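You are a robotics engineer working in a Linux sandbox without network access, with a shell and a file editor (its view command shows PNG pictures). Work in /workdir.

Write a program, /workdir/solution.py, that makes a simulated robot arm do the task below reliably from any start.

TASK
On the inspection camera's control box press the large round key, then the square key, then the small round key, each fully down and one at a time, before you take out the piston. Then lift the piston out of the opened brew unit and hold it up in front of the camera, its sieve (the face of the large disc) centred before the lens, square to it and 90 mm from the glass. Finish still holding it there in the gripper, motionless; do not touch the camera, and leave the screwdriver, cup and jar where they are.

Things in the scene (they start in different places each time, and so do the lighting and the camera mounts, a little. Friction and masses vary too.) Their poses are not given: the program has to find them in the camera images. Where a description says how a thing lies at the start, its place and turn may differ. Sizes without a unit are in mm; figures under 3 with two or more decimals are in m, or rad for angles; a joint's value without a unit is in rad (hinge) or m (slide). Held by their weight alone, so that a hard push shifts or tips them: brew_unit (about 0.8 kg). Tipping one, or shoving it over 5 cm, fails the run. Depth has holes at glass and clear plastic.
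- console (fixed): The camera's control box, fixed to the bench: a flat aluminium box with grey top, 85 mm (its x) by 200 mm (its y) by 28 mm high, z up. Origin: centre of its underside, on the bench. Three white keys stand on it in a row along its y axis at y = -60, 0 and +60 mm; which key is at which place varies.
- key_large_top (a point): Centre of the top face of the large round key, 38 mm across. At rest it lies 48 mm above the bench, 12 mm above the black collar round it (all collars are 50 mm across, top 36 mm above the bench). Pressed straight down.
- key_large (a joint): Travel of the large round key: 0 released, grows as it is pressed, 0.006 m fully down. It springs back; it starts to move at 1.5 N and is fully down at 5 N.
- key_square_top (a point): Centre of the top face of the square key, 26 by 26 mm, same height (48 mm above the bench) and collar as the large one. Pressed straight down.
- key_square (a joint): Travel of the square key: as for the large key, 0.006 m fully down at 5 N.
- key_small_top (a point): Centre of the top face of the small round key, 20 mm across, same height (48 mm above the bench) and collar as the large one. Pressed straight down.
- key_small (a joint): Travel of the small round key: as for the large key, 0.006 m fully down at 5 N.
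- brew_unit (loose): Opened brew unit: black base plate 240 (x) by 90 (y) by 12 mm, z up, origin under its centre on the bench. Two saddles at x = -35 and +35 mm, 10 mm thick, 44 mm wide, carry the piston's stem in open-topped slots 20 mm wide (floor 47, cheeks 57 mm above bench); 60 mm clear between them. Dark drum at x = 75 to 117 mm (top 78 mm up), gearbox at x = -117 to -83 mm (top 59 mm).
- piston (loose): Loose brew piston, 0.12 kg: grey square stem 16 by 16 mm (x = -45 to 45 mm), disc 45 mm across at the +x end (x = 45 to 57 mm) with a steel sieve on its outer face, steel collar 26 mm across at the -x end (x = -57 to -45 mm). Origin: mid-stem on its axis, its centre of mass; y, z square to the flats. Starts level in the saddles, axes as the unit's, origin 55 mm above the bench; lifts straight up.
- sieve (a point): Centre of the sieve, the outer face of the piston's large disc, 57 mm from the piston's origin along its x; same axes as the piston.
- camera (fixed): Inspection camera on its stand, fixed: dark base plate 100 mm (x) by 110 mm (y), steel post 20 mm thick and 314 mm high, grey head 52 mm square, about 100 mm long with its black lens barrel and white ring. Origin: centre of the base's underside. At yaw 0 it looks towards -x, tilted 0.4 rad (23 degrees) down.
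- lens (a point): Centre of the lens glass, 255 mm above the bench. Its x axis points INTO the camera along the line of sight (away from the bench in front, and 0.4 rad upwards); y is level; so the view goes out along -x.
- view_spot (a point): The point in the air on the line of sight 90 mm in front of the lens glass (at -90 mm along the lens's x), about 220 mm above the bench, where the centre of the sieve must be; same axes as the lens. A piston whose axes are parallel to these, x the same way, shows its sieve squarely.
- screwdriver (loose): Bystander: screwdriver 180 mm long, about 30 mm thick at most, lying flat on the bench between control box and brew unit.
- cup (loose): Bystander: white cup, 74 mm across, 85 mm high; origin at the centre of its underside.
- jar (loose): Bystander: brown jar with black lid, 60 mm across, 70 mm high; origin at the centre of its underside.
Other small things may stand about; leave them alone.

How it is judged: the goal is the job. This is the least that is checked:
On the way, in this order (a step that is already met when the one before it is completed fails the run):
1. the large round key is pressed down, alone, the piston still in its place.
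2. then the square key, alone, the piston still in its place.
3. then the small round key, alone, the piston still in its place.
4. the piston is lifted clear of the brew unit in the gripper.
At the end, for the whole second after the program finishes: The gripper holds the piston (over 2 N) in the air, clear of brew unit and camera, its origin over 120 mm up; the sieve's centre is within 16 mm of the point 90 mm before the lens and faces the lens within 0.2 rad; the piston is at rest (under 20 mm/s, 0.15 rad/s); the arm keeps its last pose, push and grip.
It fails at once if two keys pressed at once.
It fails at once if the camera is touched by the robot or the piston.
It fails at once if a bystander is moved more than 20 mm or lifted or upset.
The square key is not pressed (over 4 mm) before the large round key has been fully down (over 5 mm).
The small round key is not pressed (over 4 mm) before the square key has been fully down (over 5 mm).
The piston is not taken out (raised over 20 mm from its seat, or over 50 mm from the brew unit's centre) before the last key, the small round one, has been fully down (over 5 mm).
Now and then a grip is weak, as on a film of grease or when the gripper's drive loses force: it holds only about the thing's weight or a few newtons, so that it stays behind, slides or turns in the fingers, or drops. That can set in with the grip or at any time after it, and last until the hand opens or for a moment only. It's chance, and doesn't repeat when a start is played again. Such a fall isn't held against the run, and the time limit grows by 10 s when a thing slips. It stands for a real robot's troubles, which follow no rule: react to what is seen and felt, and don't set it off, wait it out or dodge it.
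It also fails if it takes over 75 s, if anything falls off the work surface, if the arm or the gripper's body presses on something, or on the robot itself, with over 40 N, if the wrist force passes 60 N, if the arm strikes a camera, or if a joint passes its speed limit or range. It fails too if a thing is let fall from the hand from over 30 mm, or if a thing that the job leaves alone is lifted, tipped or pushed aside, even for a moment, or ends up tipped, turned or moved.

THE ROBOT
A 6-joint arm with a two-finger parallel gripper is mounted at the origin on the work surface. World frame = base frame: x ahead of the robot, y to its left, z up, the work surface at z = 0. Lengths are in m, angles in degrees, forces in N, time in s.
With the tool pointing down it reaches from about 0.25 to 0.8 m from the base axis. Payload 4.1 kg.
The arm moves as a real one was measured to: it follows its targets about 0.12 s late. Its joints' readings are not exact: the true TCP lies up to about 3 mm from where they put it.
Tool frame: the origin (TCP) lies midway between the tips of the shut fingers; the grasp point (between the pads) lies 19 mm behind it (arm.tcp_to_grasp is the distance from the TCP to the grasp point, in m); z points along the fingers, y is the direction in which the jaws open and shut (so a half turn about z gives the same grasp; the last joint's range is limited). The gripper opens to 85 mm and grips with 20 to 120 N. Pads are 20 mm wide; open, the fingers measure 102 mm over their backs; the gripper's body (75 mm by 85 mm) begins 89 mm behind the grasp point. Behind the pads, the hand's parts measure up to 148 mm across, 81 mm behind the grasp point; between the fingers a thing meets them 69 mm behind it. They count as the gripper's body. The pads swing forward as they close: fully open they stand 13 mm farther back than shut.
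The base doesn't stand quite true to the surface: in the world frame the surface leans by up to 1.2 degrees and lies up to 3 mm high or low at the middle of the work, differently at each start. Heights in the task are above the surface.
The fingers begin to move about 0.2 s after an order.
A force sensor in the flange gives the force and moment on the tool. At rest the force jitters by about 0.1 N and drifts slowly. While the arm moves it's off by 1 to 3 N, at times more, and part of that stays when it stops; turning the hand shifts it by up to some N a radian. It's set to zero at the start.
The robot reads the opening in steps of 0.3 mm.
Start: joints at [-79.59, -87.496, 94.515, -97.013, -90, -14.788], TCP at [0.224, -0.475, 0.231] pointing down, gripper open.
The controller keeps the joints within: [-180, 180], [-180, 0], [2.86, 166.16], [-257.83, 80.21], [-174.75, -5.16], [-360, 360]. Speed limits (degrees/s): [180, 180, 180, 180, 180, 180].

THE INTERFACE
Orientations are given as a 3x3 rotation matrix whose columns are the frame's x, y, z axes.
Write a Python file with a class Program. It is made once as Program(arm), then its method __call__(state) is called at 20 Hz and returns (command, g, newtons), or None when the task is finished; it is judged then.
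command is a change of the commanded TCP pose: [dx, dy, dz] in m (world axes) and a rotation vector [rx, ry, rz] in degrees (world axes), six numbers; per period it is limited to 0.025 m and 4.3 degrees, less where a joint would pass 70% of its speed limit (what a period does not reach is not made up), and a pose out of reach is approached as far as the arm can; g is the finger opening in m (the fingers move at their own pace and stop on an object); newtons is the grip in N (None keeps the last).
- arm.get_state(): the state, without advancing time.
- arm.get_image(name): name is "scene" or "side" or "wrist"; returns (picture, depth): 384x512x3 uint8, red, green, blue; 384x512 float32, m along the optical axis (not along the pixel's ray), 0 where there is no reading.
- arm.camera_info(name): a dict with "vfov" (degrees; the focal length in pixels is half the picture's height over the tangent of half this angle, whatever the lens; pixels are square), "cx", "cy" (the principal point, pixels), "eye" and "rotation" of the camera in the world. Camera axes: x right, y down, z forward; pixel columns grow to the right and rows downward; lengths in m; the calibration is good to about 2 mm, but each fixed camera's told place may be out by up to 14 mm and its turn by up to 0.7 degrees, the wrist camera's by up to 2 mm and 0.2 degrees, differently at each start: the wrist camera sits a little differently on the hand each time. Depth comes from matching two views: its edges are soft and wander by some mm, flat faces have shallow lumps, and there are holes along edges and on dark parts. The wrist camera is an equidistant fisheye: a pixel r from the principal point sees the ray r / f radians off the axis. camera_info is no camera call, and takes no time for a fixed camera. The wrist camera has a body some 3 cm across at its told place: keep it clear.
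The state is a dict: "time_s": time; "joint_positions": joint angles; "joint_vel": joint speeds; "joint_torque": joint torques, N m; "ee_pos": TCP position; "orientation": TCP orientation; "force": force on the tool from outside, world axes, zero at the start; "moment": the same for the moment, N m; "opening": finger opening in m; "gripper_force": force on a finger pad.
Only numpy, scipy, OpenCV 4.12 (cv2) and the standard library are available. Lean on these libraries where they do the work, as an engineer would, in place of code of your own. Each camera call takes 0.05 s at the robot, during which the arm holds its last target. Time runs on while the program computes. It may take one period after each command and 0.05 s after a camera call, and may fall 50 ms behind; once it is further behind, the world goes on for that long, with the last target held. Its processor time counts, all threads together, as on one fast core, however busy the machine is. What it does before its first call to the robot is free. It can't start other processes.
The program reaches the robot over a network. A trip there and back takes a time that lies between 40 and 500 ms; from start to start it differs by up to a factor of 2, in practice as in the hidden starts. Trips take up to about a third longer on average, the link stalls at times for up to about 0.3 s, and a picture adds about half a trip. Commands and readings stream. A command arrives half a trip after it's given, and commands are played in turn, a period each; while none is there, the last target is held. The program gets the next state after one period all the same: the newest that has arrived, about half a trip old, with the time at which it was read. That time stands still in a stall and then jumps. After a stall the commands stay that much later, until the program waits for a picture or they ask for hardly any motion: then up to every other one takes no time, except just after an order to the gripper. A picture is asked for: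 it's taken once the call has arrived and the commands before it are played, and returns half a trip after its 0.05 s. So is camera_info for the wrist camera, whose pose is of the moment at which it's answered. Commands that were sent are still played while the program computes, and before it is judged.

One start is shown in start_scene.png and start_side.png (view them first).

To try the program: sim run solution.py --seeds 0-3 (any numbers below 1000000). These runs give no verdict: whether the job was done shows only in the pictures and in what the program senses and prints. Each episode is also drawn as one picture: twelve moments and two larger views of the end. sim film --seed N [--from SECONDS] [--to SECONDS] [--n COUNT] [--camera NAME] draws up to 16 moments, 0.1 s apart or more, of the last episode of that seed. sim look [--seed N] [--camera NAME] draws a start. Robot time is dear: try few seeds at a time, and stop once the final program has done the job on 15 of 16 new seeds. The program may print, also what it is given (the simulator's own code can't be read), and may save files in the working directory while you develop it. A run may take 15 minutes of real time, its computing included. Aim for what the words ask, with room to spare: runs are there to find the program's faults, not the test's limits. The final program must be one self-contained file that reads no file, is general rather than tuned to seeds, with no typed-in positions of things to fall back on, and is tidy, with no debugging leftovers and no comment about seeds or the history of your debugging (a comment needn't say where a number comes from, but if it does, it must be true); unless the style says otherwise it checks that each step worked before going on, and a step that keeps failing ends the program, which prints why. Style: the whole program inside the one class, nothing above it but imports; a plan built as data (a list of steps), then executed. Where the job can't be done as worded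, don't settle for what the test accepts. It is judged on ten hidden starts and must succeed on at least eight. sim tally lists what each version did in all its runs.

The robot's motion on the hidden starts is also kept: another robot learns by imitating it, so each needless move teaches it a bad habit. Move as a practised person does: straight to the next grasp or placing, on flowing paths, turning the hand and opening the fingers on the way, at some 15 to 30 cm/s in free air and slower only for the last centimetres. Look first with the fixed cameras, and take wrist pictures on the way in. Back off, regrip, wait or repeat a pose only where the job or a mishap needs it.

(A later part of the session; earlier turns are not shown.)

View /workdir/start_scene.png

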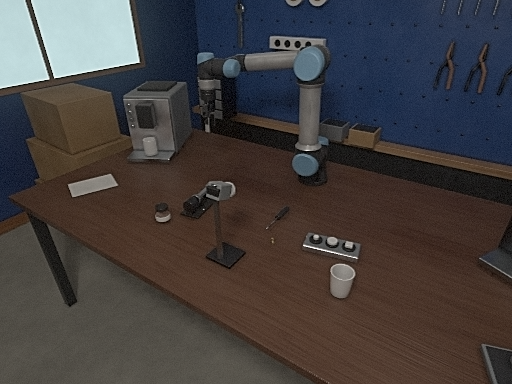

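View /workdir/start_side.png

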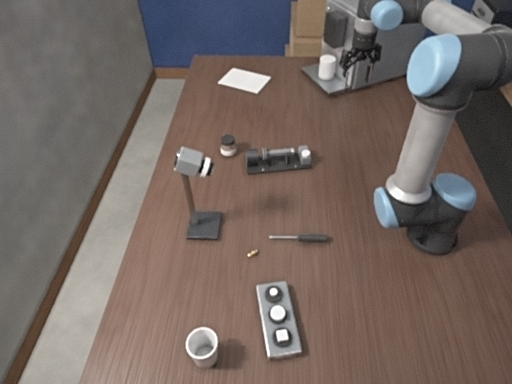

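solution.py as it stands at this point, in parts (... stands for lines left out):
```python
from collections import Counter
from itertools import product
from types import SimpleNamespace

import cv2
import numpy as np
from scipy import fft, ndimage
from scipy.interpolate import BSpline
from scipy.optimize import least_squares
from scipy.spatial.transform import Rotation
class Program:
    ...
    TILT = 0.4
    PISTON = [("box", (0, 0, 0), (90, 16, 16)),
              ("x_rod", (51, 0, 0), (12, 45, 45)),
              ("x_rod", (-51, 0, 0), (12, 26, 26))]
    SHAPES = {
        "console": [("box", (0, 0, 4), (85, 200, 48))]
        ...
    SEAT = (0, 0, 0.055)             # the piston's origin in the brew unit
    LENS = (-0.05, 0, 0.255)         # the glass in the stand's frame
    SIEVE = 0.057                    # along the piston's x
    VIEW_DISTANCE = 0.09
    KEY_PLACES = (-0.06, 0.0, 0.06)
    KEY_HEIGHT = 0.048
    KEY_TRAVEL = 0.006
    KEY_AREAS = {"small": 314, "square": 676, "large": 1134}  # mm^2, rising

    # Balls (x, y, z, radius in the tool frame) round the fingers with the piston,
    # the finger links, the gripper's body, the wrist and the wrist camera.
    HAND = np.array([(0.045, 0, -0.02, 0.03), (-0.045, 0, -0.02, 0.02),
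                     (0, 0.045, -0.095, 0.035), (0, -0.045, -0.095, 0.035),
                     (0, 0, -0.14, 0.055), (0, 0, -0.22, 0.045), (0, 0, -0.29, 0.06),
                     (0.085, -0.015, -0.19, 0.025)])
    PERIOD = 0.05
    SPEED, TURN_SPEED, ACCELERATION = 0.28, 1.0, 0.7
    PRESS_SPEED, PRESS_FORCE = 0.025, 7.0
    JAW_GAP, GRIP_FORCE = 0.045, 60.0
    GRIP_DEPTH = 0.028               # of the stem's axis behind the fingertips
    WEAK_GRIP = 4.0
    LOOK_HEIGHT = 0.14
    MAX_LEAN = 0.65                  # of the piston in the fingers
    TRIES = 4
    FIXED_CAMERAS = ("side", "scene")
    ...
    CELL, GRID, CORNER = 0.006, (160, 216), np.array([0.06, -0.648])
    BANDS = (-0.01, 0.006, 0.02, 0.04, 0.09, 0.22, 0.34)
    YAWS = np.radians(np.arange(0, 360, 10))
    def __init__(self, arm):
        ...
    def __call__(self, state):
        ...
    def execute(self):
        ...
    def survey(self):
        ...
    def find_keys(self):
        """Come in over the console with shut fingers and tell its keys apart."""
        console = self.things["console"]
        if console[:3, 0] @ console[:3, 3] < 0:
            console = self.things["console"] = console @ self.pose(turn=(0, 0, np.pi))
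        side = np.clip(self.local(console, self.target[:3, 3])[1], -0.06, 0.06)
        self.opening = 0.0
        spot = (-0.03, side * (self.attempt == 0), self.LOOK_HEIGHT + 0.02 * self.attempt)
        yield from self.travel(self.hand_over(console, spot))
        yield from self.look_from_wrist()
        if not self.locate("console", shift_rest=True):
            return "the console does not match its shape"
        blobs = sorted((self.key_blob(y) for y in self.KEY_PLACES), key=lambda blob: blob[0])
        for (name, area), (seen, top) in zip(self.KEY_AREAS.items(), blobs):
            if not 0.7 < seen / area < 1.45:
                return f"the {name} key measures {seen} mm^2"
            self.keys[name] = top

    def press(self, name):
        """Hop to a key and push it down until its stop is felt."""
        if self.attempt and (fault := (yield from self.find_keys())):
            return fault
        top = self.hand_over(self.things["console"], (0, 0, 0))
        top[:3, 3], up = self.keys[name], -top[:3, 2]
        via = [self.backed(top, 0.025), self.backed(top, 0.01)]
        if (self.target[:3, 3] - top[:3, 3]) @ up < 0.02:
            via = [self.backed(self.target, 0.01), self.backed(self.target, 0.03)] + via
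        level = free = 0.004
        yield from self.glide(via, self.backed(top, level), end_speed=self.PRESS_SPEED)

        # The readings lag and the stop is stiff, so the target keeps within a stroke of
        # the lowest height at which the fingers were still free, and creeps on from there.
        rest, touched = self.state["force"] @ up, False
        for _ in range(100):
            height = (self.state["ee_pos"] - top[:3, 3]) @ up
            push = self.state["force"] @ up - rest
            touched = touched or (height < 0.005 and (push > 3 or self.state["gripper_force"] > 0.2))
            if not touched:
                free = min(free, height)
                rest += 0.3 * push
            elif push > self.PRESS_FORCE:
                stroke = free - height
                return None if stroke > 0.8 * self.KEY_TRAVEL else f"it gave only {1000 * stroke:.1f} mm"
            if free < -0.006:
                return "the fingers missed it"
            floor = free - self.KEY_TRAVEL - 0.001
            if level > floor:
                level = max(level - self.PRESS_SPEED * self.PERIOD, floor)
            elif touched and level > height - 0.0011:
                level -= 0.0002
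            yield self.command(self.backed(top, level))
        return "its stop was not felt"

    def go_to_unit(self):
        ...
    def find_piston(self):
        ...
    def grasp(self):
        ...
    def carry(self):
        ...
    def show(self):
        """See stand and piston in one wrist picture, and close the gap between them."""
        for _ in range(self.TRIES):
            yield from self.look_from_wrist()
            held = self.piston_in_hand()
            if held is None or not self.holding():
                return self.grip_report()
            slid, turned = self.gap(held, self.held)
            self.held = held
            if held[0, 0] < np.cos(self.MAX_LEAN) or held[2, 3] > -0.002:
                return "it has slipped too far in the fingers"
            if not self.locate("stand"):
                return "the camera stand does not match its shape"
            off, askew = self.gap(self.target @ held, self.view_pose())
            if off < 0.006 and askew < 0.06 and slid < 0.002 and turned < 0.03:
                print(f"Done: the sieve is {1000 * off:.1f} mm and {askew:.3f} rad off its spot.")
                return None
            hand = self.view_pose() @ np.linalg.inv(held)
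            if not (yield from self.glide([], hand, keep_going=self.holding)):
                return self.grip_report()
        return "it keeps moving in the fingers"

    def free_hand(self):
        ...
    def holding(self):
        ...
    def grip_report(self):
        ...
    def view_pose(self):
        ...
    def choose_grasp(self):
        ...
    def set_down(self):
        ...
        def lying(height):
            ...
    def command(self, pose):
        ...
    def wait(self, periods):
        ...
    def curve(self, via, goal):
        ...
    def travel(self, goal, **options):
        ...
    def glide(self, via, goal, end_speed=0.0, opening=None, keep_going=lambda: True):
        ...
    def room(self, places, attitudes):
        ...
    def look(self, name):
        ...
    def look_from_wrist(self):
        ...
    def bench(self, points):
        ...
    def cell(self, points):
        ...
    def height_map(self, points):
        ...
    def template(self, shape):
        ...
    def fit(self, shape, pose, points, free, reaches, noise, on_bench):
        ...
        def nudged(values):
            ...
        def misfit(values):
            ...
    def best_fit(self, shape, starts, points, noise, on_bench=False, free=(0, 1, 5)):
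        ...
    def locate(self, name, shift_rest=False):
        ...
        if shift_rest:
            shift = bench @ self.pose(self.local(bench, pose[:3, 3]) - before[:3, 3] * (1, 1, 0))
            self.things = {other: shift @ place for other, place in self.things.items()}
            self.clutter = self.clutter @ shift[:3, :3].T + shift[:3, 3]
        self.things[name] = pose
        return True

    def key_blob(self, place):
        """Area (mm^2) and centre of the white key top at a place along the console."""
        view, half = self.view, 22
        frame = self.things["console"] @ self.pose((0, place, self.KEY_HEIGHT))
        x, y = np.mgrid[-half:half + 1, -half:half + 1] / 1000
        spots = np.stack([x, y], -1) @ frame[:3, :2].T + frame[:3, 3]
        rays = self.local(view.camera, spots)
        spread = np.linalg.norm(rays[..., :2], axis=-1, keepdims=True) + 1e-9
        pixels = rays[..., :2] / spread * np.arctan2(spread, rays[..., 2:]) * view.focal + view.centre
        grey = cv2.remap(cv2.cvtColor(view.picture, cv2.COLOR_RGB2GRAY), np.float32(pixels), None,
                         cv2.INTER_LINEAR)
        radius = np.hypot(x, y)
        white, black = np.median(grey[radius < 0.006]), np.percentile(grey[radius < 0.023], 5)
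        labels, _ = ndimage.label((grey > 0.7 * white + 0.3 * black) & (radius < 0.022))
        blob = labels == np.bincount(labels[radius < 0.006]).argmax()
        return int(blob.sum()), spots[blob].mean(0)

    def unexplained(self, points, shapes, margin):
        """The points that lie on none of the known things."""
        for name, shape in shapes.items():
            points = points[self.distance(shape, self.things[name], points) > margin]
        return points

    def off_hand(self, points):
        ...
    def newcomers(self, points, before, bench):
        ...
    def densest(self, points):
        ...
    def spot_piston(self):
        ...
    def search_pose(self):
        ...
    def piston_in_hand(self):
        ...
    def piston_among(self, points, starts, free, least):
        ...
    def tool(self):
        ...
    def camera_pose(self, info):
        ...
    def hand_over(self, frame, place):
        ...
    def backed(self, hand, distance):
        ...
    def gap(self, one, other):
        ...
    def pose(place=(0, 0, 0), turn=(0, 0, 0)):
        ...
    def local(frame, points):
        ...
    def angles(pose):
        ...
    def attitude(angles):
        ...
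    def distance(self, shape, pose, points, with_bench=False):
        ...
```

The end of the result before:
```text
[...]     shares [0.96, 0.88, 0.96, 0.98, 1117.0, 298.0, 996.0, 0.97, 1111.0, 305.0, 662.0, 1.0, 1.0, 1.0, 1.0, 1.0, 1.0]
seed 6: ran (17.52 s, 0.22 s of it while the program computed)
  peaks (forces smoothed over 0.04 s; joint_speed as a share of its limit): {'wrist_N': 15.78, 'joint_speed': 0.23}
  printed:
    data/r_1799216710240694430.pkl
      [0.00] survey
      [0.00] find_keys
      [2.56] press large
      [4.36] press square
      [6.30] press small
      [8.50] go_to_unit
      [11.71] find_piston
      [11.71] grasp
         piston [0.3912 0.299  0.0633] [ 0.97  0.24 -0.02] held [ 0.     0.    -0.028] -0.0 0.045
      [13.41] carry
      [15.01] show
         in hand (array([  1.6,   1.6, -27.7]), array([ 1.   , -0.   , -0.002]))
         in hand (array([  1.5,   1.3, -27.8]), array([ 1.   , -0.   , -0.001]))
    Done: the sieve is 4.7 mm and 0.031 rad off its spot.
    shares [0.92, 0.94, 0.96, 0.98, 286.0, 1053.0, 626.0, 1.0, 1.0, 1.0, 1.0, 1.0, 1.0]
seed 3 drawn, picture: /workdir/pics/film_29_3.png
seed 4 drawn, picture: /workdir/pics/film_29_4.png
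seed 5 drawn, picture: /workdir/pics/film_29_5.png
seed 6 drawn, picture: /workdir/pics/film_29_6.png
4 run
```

```bash
cd /workdir; cat > v6.py <<'E'
import pickle,glob,numpy as np,cv2
ims=[]
for f in sorted(glob.glob('data/r_*.pkl')):
    d=pickle.load(open(f,'rb'))
    for v in d['views']:
        if v[0]=='wrist' and 'keys' in v[1]: ims.append(cv2.resize(v[3].picture[100:230,90:450,::-1],None,fx=2,fy=2,interpolation=cv2.INTER_CUBIC))
while len(ims)%2: ims.append(ims[0]*0)
cv2.imwrite('pics/c.png',np.vstack([np.hstack(ims[i:i+2]) for i in range(0,len(ims),2)]))
E
python3 v6.py; cat > v7.py <<'E'
import pickle,glob,numpy as np,cv2
from solution import Program
np.set_printoptions(precision=1,suppress=True,linewidth=200)
P=Program(None);ims=[]
sp=P.pose(P.LENS,(0,-.4,0))@[-.09,0,0,1]
for f in sorted(glob.glob('data/r_*.pkl')):
    d=pickle.load(open(f,'rb'));S=d['final'][2]['stand'];print(f)
    c=d['fits'][2][1];print('  side yaw',round(np.degrees(np.arctan2(c[1,0],c[0,0])),1))
    for v in d['views']:
        if v[0]=='wrist' and v[1][:4] in('show','extr'):
            P.view=v[3];P.view.points=np.float64(P.view.points);P.things={'stand':S};P.locate('stand');Q=P.things['stand']
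            b=P.view.bench;pts=P.view.points;out=[]
            for n,m in (('all',None),):
                st=Q@P.pose((0.003,0.003,0),(0,0,.04))
                near=pts[P.distance(P.SHAPES['stand'],Q,pts)<0.012]
                from scipy.optimize import least_squares
                r=least_squares(lambda x:P.distance(P.SHAPES['stand'],st@P.pose((x[0],x[1],0),(0,0,x[2])),near,True),[0,0,0.],loss='cauchy',f_scale=.0015,x_scale=[1,1,15])
                R=st@P.pose((*r.x[:2],0),(0,0,r.x[2]))
            print('  ',v[1][:5],'yaw',round(np.degrees(np.arctan2(Q[1,0],Q[0,0])),1),(Q@sp-S@sp)[:3]*1e3,'| full',round(np.degrees(np.arctan2(R[1,0],R[0,0])),1),(R@sp-S@sp)[:3]*1e3,len(near),'head pts',(P.local(Q,near)[:,2]>.22).sum(),'normal',np.degrees(b[:2,2]).round(2).tolist())
E
python3 v7.py
```

View /workdir/pics/c.png

```text
data/r_1799216389744637386.pkl
  side yaw 5.6
   show  yaw 6.4 [ 1.1 -0.9  0.4] | full 6.4 [ 1.1 -1.   0.4] 1898 head pts 1 normal [-0.2, -0.41]
   show  yaw 7.1 [ 0.2 -3.3 -0. ] | full 6.3 [ 0.  -0.4 -0. ] 1969 head pts 72 normal [-0.11, -0.39]
   extra yaw 5.7 [-0.1  1.9  0.6] | full 5.5 [-0.1  2.3  0.6] 1791 head pts 457 normal [-0.09, -0.39]
data/r_1799216390483332196.pkl
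  side yaw 14.6
   show  yaw 16.8 [0.  1.2 1. ] | full 16.9 [0.1 1.1 1. ] 1955 head pts 10 normal [0.64, 0.43]
   extra yaw 17.8 [ 2.2 -3.4  0.9] | full 17.5 [ 2.1 -3.   0.9] 1764 head pts 394 normal [0.77, 0.46]
data/r_1799216391839026579.pkl
  side yaw -14.3
   show  yaw -11.8 [ 0.5 -1.9  0.5] | full -11.7 [ 0.4 -2.4  0.5] 1798 head pts 0 normal [-0.34, -0.37]
   show  yaw -12.6 [-0.1 -0.3 -0. ] | full -13.0 [0.1 0.7 0. ] 1937 head pts 1 normal [-0.25, -0.37]
   extra yaw -12.8 [-0.6  0.7  0.5] | full -13.1 [-0.5  1.2  0.5] 1742 head pts 385 normal [-0.22, -0.38]
data/r_1799216710240694430.pkl
  side yaw -1.5
   show yaw -2.1 [0.7 4.6 0.6] | full -1.9 [0.7 4.3 0.6] 1861 head pts 0 normal [0.56, 0.1]
   show yaw -0.1 [ 0.   0.5 -0. ] | full 0.1 [ 0.   0.3 -0. ] 1976 head pts 2 normal [0.78, 0.1]
data/r_1799216710240699225.pkl
  side yaw -8.5
   show yaw -8.5 [0.5 3.5 0.2] | full -8.6 [0.5 3.7 0.2] 1777 head pts 0 normal [0.6, 0.51]
   show yaw -7.8 [ 0.   0.5 -0. ] | full -7.7 [ 0.   0.2 -0. ] 2000 head pts 2 normal [0.69, 0.5]
data/r_1799216710240760448.pkl
  side yaw 4.8
   show yaw 8.0 [-1.4  1.7 -0.2] | full 8.1 [-1.4  1.6 -0.2] 1970 head pts 0 normal [-1.31, -0.01]
   show yaw 9.2 [ 0.3 -1.4  0. ] | full 8.6 [-0.1  0.2 -0. ] 1976 head pts 3 normal [-1.26, -0.01]
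data/r_1799216710240818224.pkl
  side yaw -16.6
   show yaw -15.1 [-1.5 -1.5 -0.1] | full -15.3 [-1.4 -1.1 -0.1] 2300 head pts 254 normal [-0.14, -0.6]
   show yaw -15.9 [-0.1 -0.4 -0. ] | full -16.0 [ 0.  -0.1 -0. ] 2021 head pts 0 normal [-0.02, -0.65]
```

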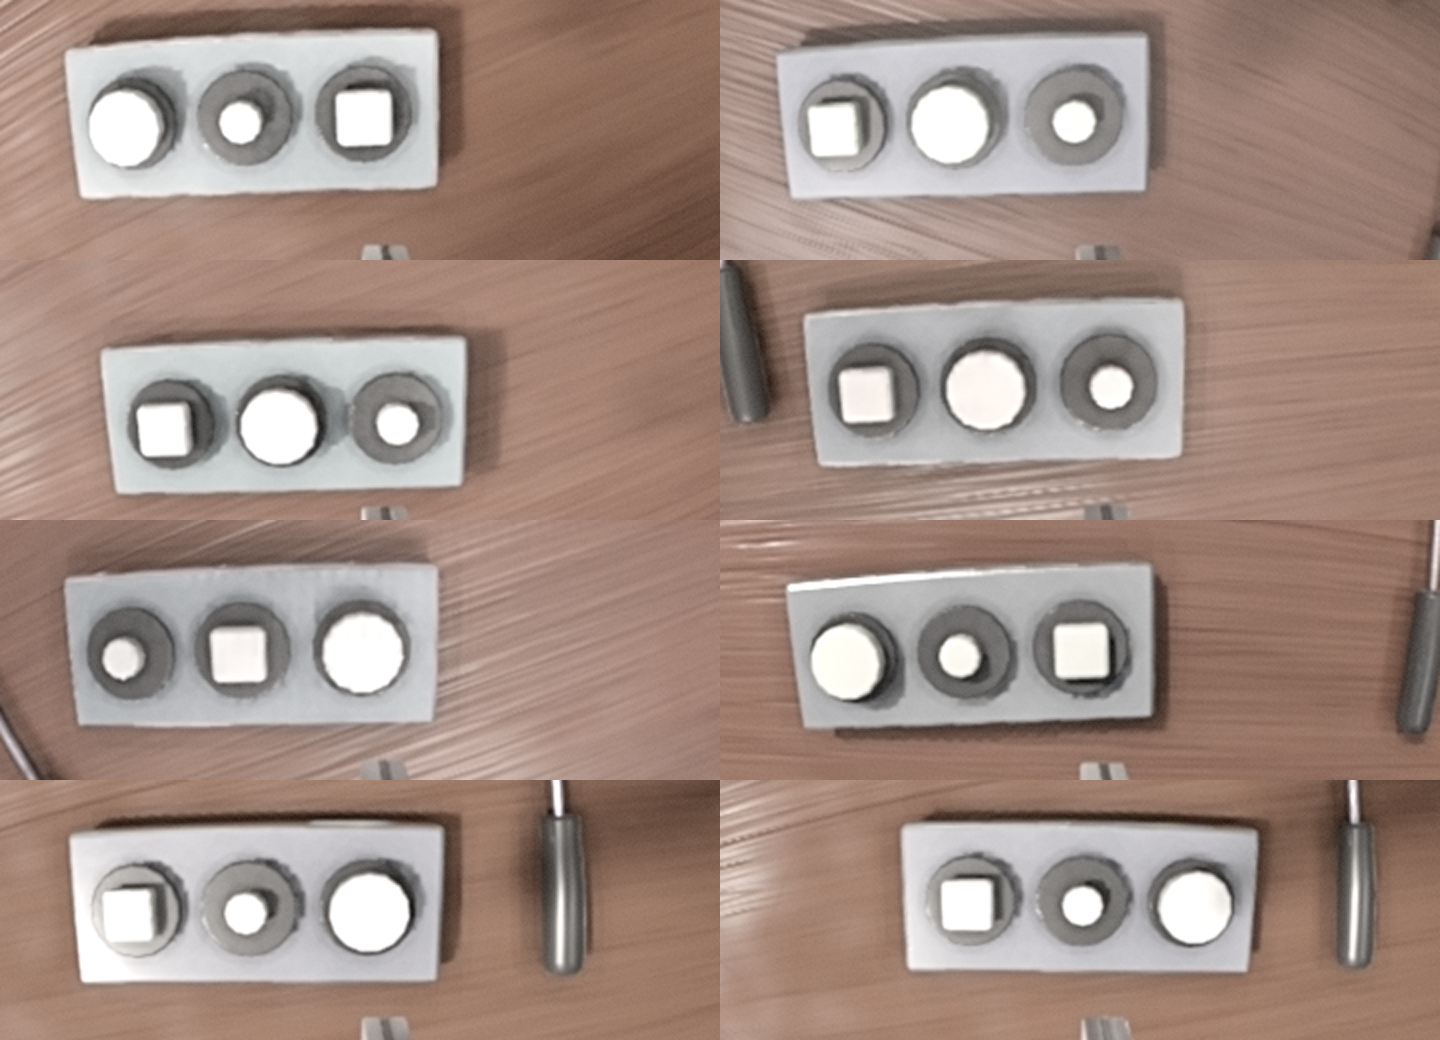

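```bash
cd /workdir; cat > ed.py <<'E'
s=open('solution.py').read()
def between(a,b,new):
    global s
    i=s.index(a);j=s.index(b,i);s=s[:i]+new+s[j:]
def rep(a,b):
    global s
    assert s.count(a)==1,(a,s.count(a));s=s.replace(a,b)
def save(): open('solution.py','w').write(s)
E
cat > e2.py <<'E'
from ed import *
rep("import product","import permutations, product")
rep('''    KEY_AREAS = {"small": 314, "square": 676, "large": 1134}  # mm^2, rising
''','''    KEY_OUTLINES = {"large": (2, 19), "square": (np.inf, 13), "small": (2, 10)}  # norm, radius in mm
''')
between("        blobs = sorted(","    def press(",'''        matches = [self.match_keys(place) for place in self.KEY_PLACES]
        *_, (rival, _), (best, order) = sorted(
            (sum(match[name][0] for match, name in zip(matches, order)), order)
            for order in permutations(self.KEY_OUTLINES))
        if best - rival < 0.15:
            return "they cannot be told apart"
        self.keys = {name: match[name][1] for match, name in zip(matches, order)}

''')
between("    def key_blob(","    def unexplained(",'''    def match_keys(self, place):
        """For each key: how sharply its outline shows at a place along the console, and its centre."""
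        view = self.view
        frame = self.things["console"] @ self.pose((0, place, self.KEY_HEIGHT))
        grid = np.moveaxis(np.mgrid[-26:27, -26:27], 0, -1)
        spots = grid / 1000 @ frame[:3, :2].T + frame[:3, 3]
        rays = self.local(view.camera, spots)
        spread = np.linalg.norm(rays[..., :2], axis=-1, keepdims=True) + 1e-9
        pixels = rays[..., :2] / spread * np.arctan2(spread, rays[..., 2:]) * view.focal + view.centre
        grey = np.float32(cv2.cvtColor(view.picture, cv2.COLOR_RGB2GRAY))
        patch = cv2.remap(grey, np.float32(pixels), None, cv2.INTER_LINEAR)
        patch /= max(np.median(patch[22:-22, 22:-22]), 1)
        matches = {}
        for name, (norm, radius) in self.KEY_OUTLINES.items():
            beyond = np.linalg.norm(grid[4:-4, 4:-4], norm, axis=-1) - radius
            inside, outside = abs(beyond + 1.5) <= 1, abs(beyond - 1.5) <= 1
            edge = np.float32(inside / inside.sum() - outside / outside.sum())
            contrast = cv2.matchTemplate(patch, edge, cv2.TM_CCORR)
            _, best, _, (column, row) = cv2.minMaxLoc(contrast)
            matches[name] = best, spots[row + 22, column + 22]
        return matches

''')
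rep('''                return "the camera stand does not match its shape"
''','''                return "the camera stand does not match its shape"
            sightings.append(self.things["stand"])
            self.things["stand"] = self.pose(
                np.mean(sightings, axis=0)[:3, 3],
                Rotation.from_matrix(np.array(sightings)[:, :3, :3]).mean().as_rotvec())
''')
rep('''between them."""
''','''between them."""
        sightings = []
''')
save()
E
python3 e2.py
python3 - <<'E'
w=open('/workdir/wrap.txt').read()
w=w.replace("""    def key_blob(s,y):
        r=super().key_blob(y); s.fits.append(('key',r[1],r[0],0)); return r
""","""    def match_keys(s,y):
        r=super().match_keys(y); print('     key',{k:round(v[0],2) for k,v in r.items()}); return r
""")
open('/workdir/wrap.txt','w').write(w)
E
cat > v8.py <<'E'
import pickle,glob,numpy as np,cv2
from solution import Program
np.set_printoptions(precision=1,suppress=True,linewidth=200)
P=Program(None)
for f in sorted(glob.glob('data/r_*.pkl')):
    d=pickle.load(open(f,'rb'))
    if not d['final']: continue
    for v in d['views']:
        if v[0]=='wrist' and 'keys' in v[1]:
            P.view=v[3];P.things=dict(d['final'][2]);P.locate('console');o=''
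            for y in P.KEY_PLACES:
                m=P.match_keys(y);b=max(m,key=lambda k:m[k][0]);o+=f"{b:7}{[round(x[0],2) for x in m.values()]} {P.local(P.things['console'],m[b][1])[:2]*1e3} "
            print(o)
E
python3 v8.py
cat > hook_drop.txt <<'E'
        if s.step=='carry' and not s.dropped:
            if not hasattr(s,'when'): s.when=int(np.random.default_rng().integers(*RANGE)); print('     FORCED DROP at period',s.when)
            if s.when<=s.n<s.when+3: r=(r[0],0.024,r[2])
            if s.n==s.when+2: s.dropped=True
E
mk(){ python3 - "$@" <<'E'
import sys
w=open('wrap.txt').read().replace('        #HOOK\n',open(sys.argv[1]).read().replace('RANGE',sys.argv[2]))
w=w.replace("        print(s.name)\n","        print(s.name); s.plan=[p for p in s.plan if 'press' not in p[0]]\n")
open('devdrop.py','w').write(open('solution.py').read()+w)
E
}; declare -f mk > mk.sh; mk hook_drop.txt "(8,28)"; sim run devdrop.py --seeds 30-33
```

```text
square [0.1, 0.57, 0.24] [  1. -59.] small  [0.02, 0.11, 0.48] [ 1. -1.] large  [0.34, 0.17, 0.01] [ 1. 58.] 
small  [0.0, 0.12, 0.48] [  2. -60.] large  [0.37, 0.17, 0.02] [ 1. -1.] square [0.06, 0.37, 0.19] [-0. 59.] 
small  [0.02, 0.12, 0.47] [  2. -60.] large  [0.53, 0.2, 0.02] [ 2. -1.] square [0.1, 0.48, 0.22] [ 1. 59.] 
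small  [0.0, 0.11, 0.53] [  2. -60.] large  [0.51, 0.2, 0.02] [ 1. -1.] square [0.1, 0.5, 0.23] [-0. 59.] 
large  [0.46, 0.18, 0.01] [  1. -60.] square [0.11, 0.51, 0.22] [ 1. -1.] small  [0.0, 0.1, 0.5] [ 1. 59.] 
square [0.08, 0.57, 0.26] [  2. -59.] small  [0.02, 0.14, 0.58] [1. 0.] large  [0.46, 0.2, 0.01] [-0. 59.] 
large  [0.56, 0.19, 0.0] [  0. -60.] small  [0.04, 0.13, 0.46] [ 1. -0.] square [0.1, 0.3, 0.2] [ 1. 60.] 
large  [0.5, 0.18, 0.02] [  1. -58.] small  [0.01, 0.14, 0.58] [1. 1.] square [0.11, 0.46, 0.21] [ 1. 61.] 
seed 30: ran (17.34 s, 0.34 s of it while the program computed)
  peaks (forces smoothed over 0.04 s; joint_speed as a share of its limit): {'wrist_N': 5.7, 'joint_speed': 0.39}
  printed:
    data/r_1799216821094437365.pkl
      [0.00] survey
      [0.00] find_keys
         key {'large': 0.57, 'square': 0.2, 'small': 0.03}
         key {'large': 0.02, 'square': 0.12, 'small': 0.58}
         key {'large': 0.12, 'square': 0.53, 'small': 0.24}
      [2.63] go_to_unit
      [6.17] find_piston
      [6.17] grasp
         piston [0.4341 0.3791 0.0498] [ 1.   -0.01  0.01] held [ 0.     0.    -0.028] -0.0 0.045
      [7.78] carry
         FORCED DROP at period 25
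         grip 9.28 0.017 0.0 [0.496 0.231 0.158]
         grip 9.32 0.0228 0.0 [0.501 0.22  0.16 ]
         grip 9.37 0.0238 0.0 [0.506 0.208 0.161]
         grip 9.42 0.0215 0.0 [0.512 0.195 0.163]
    9.5 s: could not carry it to the camera: no firm hold (opening 13 mm, grip 0 N)
      [9.47] free_hand
      [10.18] find_piston
         piston [0.5261 0.1358 0.0163] [ 0.93 -0.36  0.11] held [ 0.     0.    -0.013] 0.0 0.045
      [11.80] grasp
         piston [0.5254 0.1365 0.0157] [ 0.93 -0.36  0.11] held [ 0.     0.    -0.013] 0.0 0.045
      [13.20] carry
      [14.80] show
         in hand (array([ -0.5,   0.9, -12.7]), array([1., 0., 0.]))
         in hand (array([ -0.5,   1. , -12.8]), array([ 1.   , -0.001, -0.001]))
    Done: the sieve is 0.5 mm and 0.004 rad off its spot.
    shares [0.92, 0.95, 0.96, 0.98, 1.0, 1.0, 0.99, 0.92, 1.0, 1.0, 1.0, 1.0]
seed 31: ran (17.93 s, 0.34 s of it while the program computed)
  peaks (forces smoothed over 0.04 s; joint_speed as a share of its limit): {'wrist_N': 7.68, 'joint_speed': 0.26}
  printed:
    data/r_1799216820630777022.pkl
      [0.00] survey
      [0.00] find_keys
         key {'large': 0.53, 'square': 0.19, 'small': 0.01}
         key {'large': 0.12, 'square': 0.54, 'small': 0.22}
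         key {'large': 0.02, 'square': 0.08, 'small': 0.46}
      [3.99] go_to_unit
      [6.33] find_piston
      [6.33] grasp
         piston [ 0.4424 -0.2505  0.0543] [ 0.73 -0.68  0.01] held [ 0.    -0.    -0.028] -0.0 0.045
      [7.99] carry
         FORCED DROP at period 17
         grip 9.14 0.0217 0.0 [ 0.463 -0.209  0.145]
         grip 9.18 0.0238 0.0 [ 0.464 -0.208  0.145]
    9.3 s: could not carry it to the camera: no firm hold (opening 24 mm, grip 0 N)
      [9.34] free_hand
      [9.49] set_down
         grip 9.59 0.001 0.0 [ 0.496 -0.149  0.162]
         grip 9.64 0.0 0.0 [ 0.499 -0.143  0.163]
         grip 10.29 0.0013 0.0 [ 0.493 -0.129  0.159]
         grip 10.33 0.0071 0.0 [ 0.492 -0.129  0.159]
         grip 10.38 0.0147 0.0 [ 0.492 -0.129  0.159]
         grip 10.44 0.0233 0.0 [ 0.492 -0.129  0.158]
         grip 10.48 0.0296 0.0 [ 0.492 -0.129  0.158]
         grip 10.54 0.0385 0.0 [ 0.492 -0.129  0.158]
      [10.59] find_piston
         piston [ 0.5272 -0.1419  0.0202] [0.99 0.01 0.11] held [ 0.     0.    -0.013] 0.0 0.045
      [12.39] grasp
         piston [ 0.5285 -0.1411  0.0197] [0.99 0.01 0.11] held [ 0.     0.    -0.013] 0.0 0.045
      [13.84] carry
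      [15.24] show
         in hand (array([ -1.2,   2.3, -12.7]), array([ 1., -0.,  0.]))
         in hand (array([ -1.2,   2.3, -12.7]), array([ 1.   , -0.   ,  0.001]))
    Done: the sieve is 2.0 mm and 0.009 rad off its spot.
    shares [0.98, 0.86, 0.93, 0.97, 0.99, 1.0, 1.0, 1.0, 1.0, 1.0, 0.99, 1.0]
seed 32: ran (18.6 s, 0.35 s of it while the program computed)
  peaks (forces smoothed over 0.04 s; joint_speed as a share of its limit): {'wrist_N': 6.88, 'joint_speed': 0.33}
  printed:
    data/r_1799216820388256714.pkl
      [0.00] survey
      [0.00] find_keys
         key {'large': 0.1, 'square': 0.57, 'small': 0.24}
         key {'large': 0.05, 'square': 0.11, 'small': 0.42}
         key {'large': 0.23, 'square': 0.18, 'small': 0.04}
      [4.44] go_to_unit
      [7.18] find_piston
      [7.18] grasp
         piston [ 0.4184 -0.1586  0.0579] [0.98 0.17 0.01] held [-0.     0.    -0.028] 0.0 0.045
      [8.79] carry
         FORCED DROP at period 25
         grip 10.29 0.0157 8.3 [ 0.51  -0.023  0.17 ]
         grip 10.34 0.0228 0.0 [ 0.515 -0.016  0.172]
         grip 10.38 0.0238 0.0 [ 0.519 -0.011  0.173]
         grip 10.44 0.0215 0.0 [ 0.522 -0.005  0.173]
         grip 10.49 0.0144 0.0 [ 0.525 -0.001  0.174]
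    10.5 s: could not carry it to the camera: no firm hold (opening 7 mm, grip 0 N)
      [10.54] free_hand
      [11.29] find_piston
         piston [0.5584 0.0396 0.0229] [0.99 0.13 0.09] held [ 0.     0.    -0.013] -0.0 0.045
      [13.06] grasp
         piston [0.5588 0.0401 0.0218] [0.99 0.14 0.1 ] held [ 0.    -0.    -0.009] -0.0 0.045
      [14.51] carry
      [16.21] show
         in hand (array([-0.5,  0.7, -8.8]), array([ 1.   , -0.002, -0.002]))
         in hand (array([-0.3,  0.8, -8.7]), array([ 1.   , -0.002, -0.002]))
    Done: the sieve is 0.4 mm and 0.001 rad off its spot.
    shares [0.98, 0.9, 0.98, 0.98, 1.0, 1.0, 1.0, 1.0, 1.0, 1.0, 1.0, 1.0]
seed 33: stopped at 13.34 s: the arm or the gripper's body pressed on something with over 40 N (gripper body on camera_head_c0) (13.34 s, 0.5 s of it while the program computed)
  peaks (forces smoothed over 0.04 s; joint_speed as a share of its limit): {'wrist_N': 42.77, 'joint_speed': 0.54}
  printed:
    data/r_1799216821709902550.pkl
      [0.00] survey
      [0.00] find_keys
         key {'large': 0.53, 'square': 0.19, 'small': 0.02}
         key {'large': 0.04, 'square': 0.11, 'small': 0.43}
         key {'large': 0.1, 'square': 0.47, 'small': 0.19}
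      [3.52] go_to_unit
      [5.16] find_piston
      [5.16] grasp
         piston [ 0.4479 -0.1497  0.0588] [ 0.93  0.37 -0.02] held [ 0.     0.    -0.028] -0.0 0.045
      [6.82] carry
         FORCED DROP at period 13
         grip 7.77 0.0139 46.9 [ 0.464 -0.149  0.148]
         grip 7.82 0.0204 0.0 [ 0.469 -0.149  0.154]
         grip 7.87 0.0238 0.0 [ 0.474 -0.15   0.159]
         grip 7.97 0.0168 0.0 [ 0.483 -0.15   0.166]
    8.0 s: could not carry it to the camera: no firm hold (opening 9 mm, grip 0 N)
      [8.02] free_hand
      [8.82] find_piston
         piston [ 0.6197 -0.2328  0.0218] [ 0.58 -0.81  0.09] held [ 0.     0.    -0.009] 0.0 0.045
         piston [ 0.6528 -0.2041  0.0193] [ 0.75 -0.66  0.07] held [ 0.     0.    -0.009] 0.3 0.03
      [12.69] grasp
         piston [ 0.6552 -0.2041  0.0204] [ 0.76 -0.65  0.09] held [ 0.     0.    -0.009] -0.3 0.03
seed 30 drawn, picture: /workdir/pics/film_33_30.png
seed 31 drawn, picture: /workdir/pics/film_33_31.png
seed 32 drawn, picture: /workdir/pics/film_33_32.png
seed 33 drawn, picture: /workdir/pics/film_33_33.png
4 run
```

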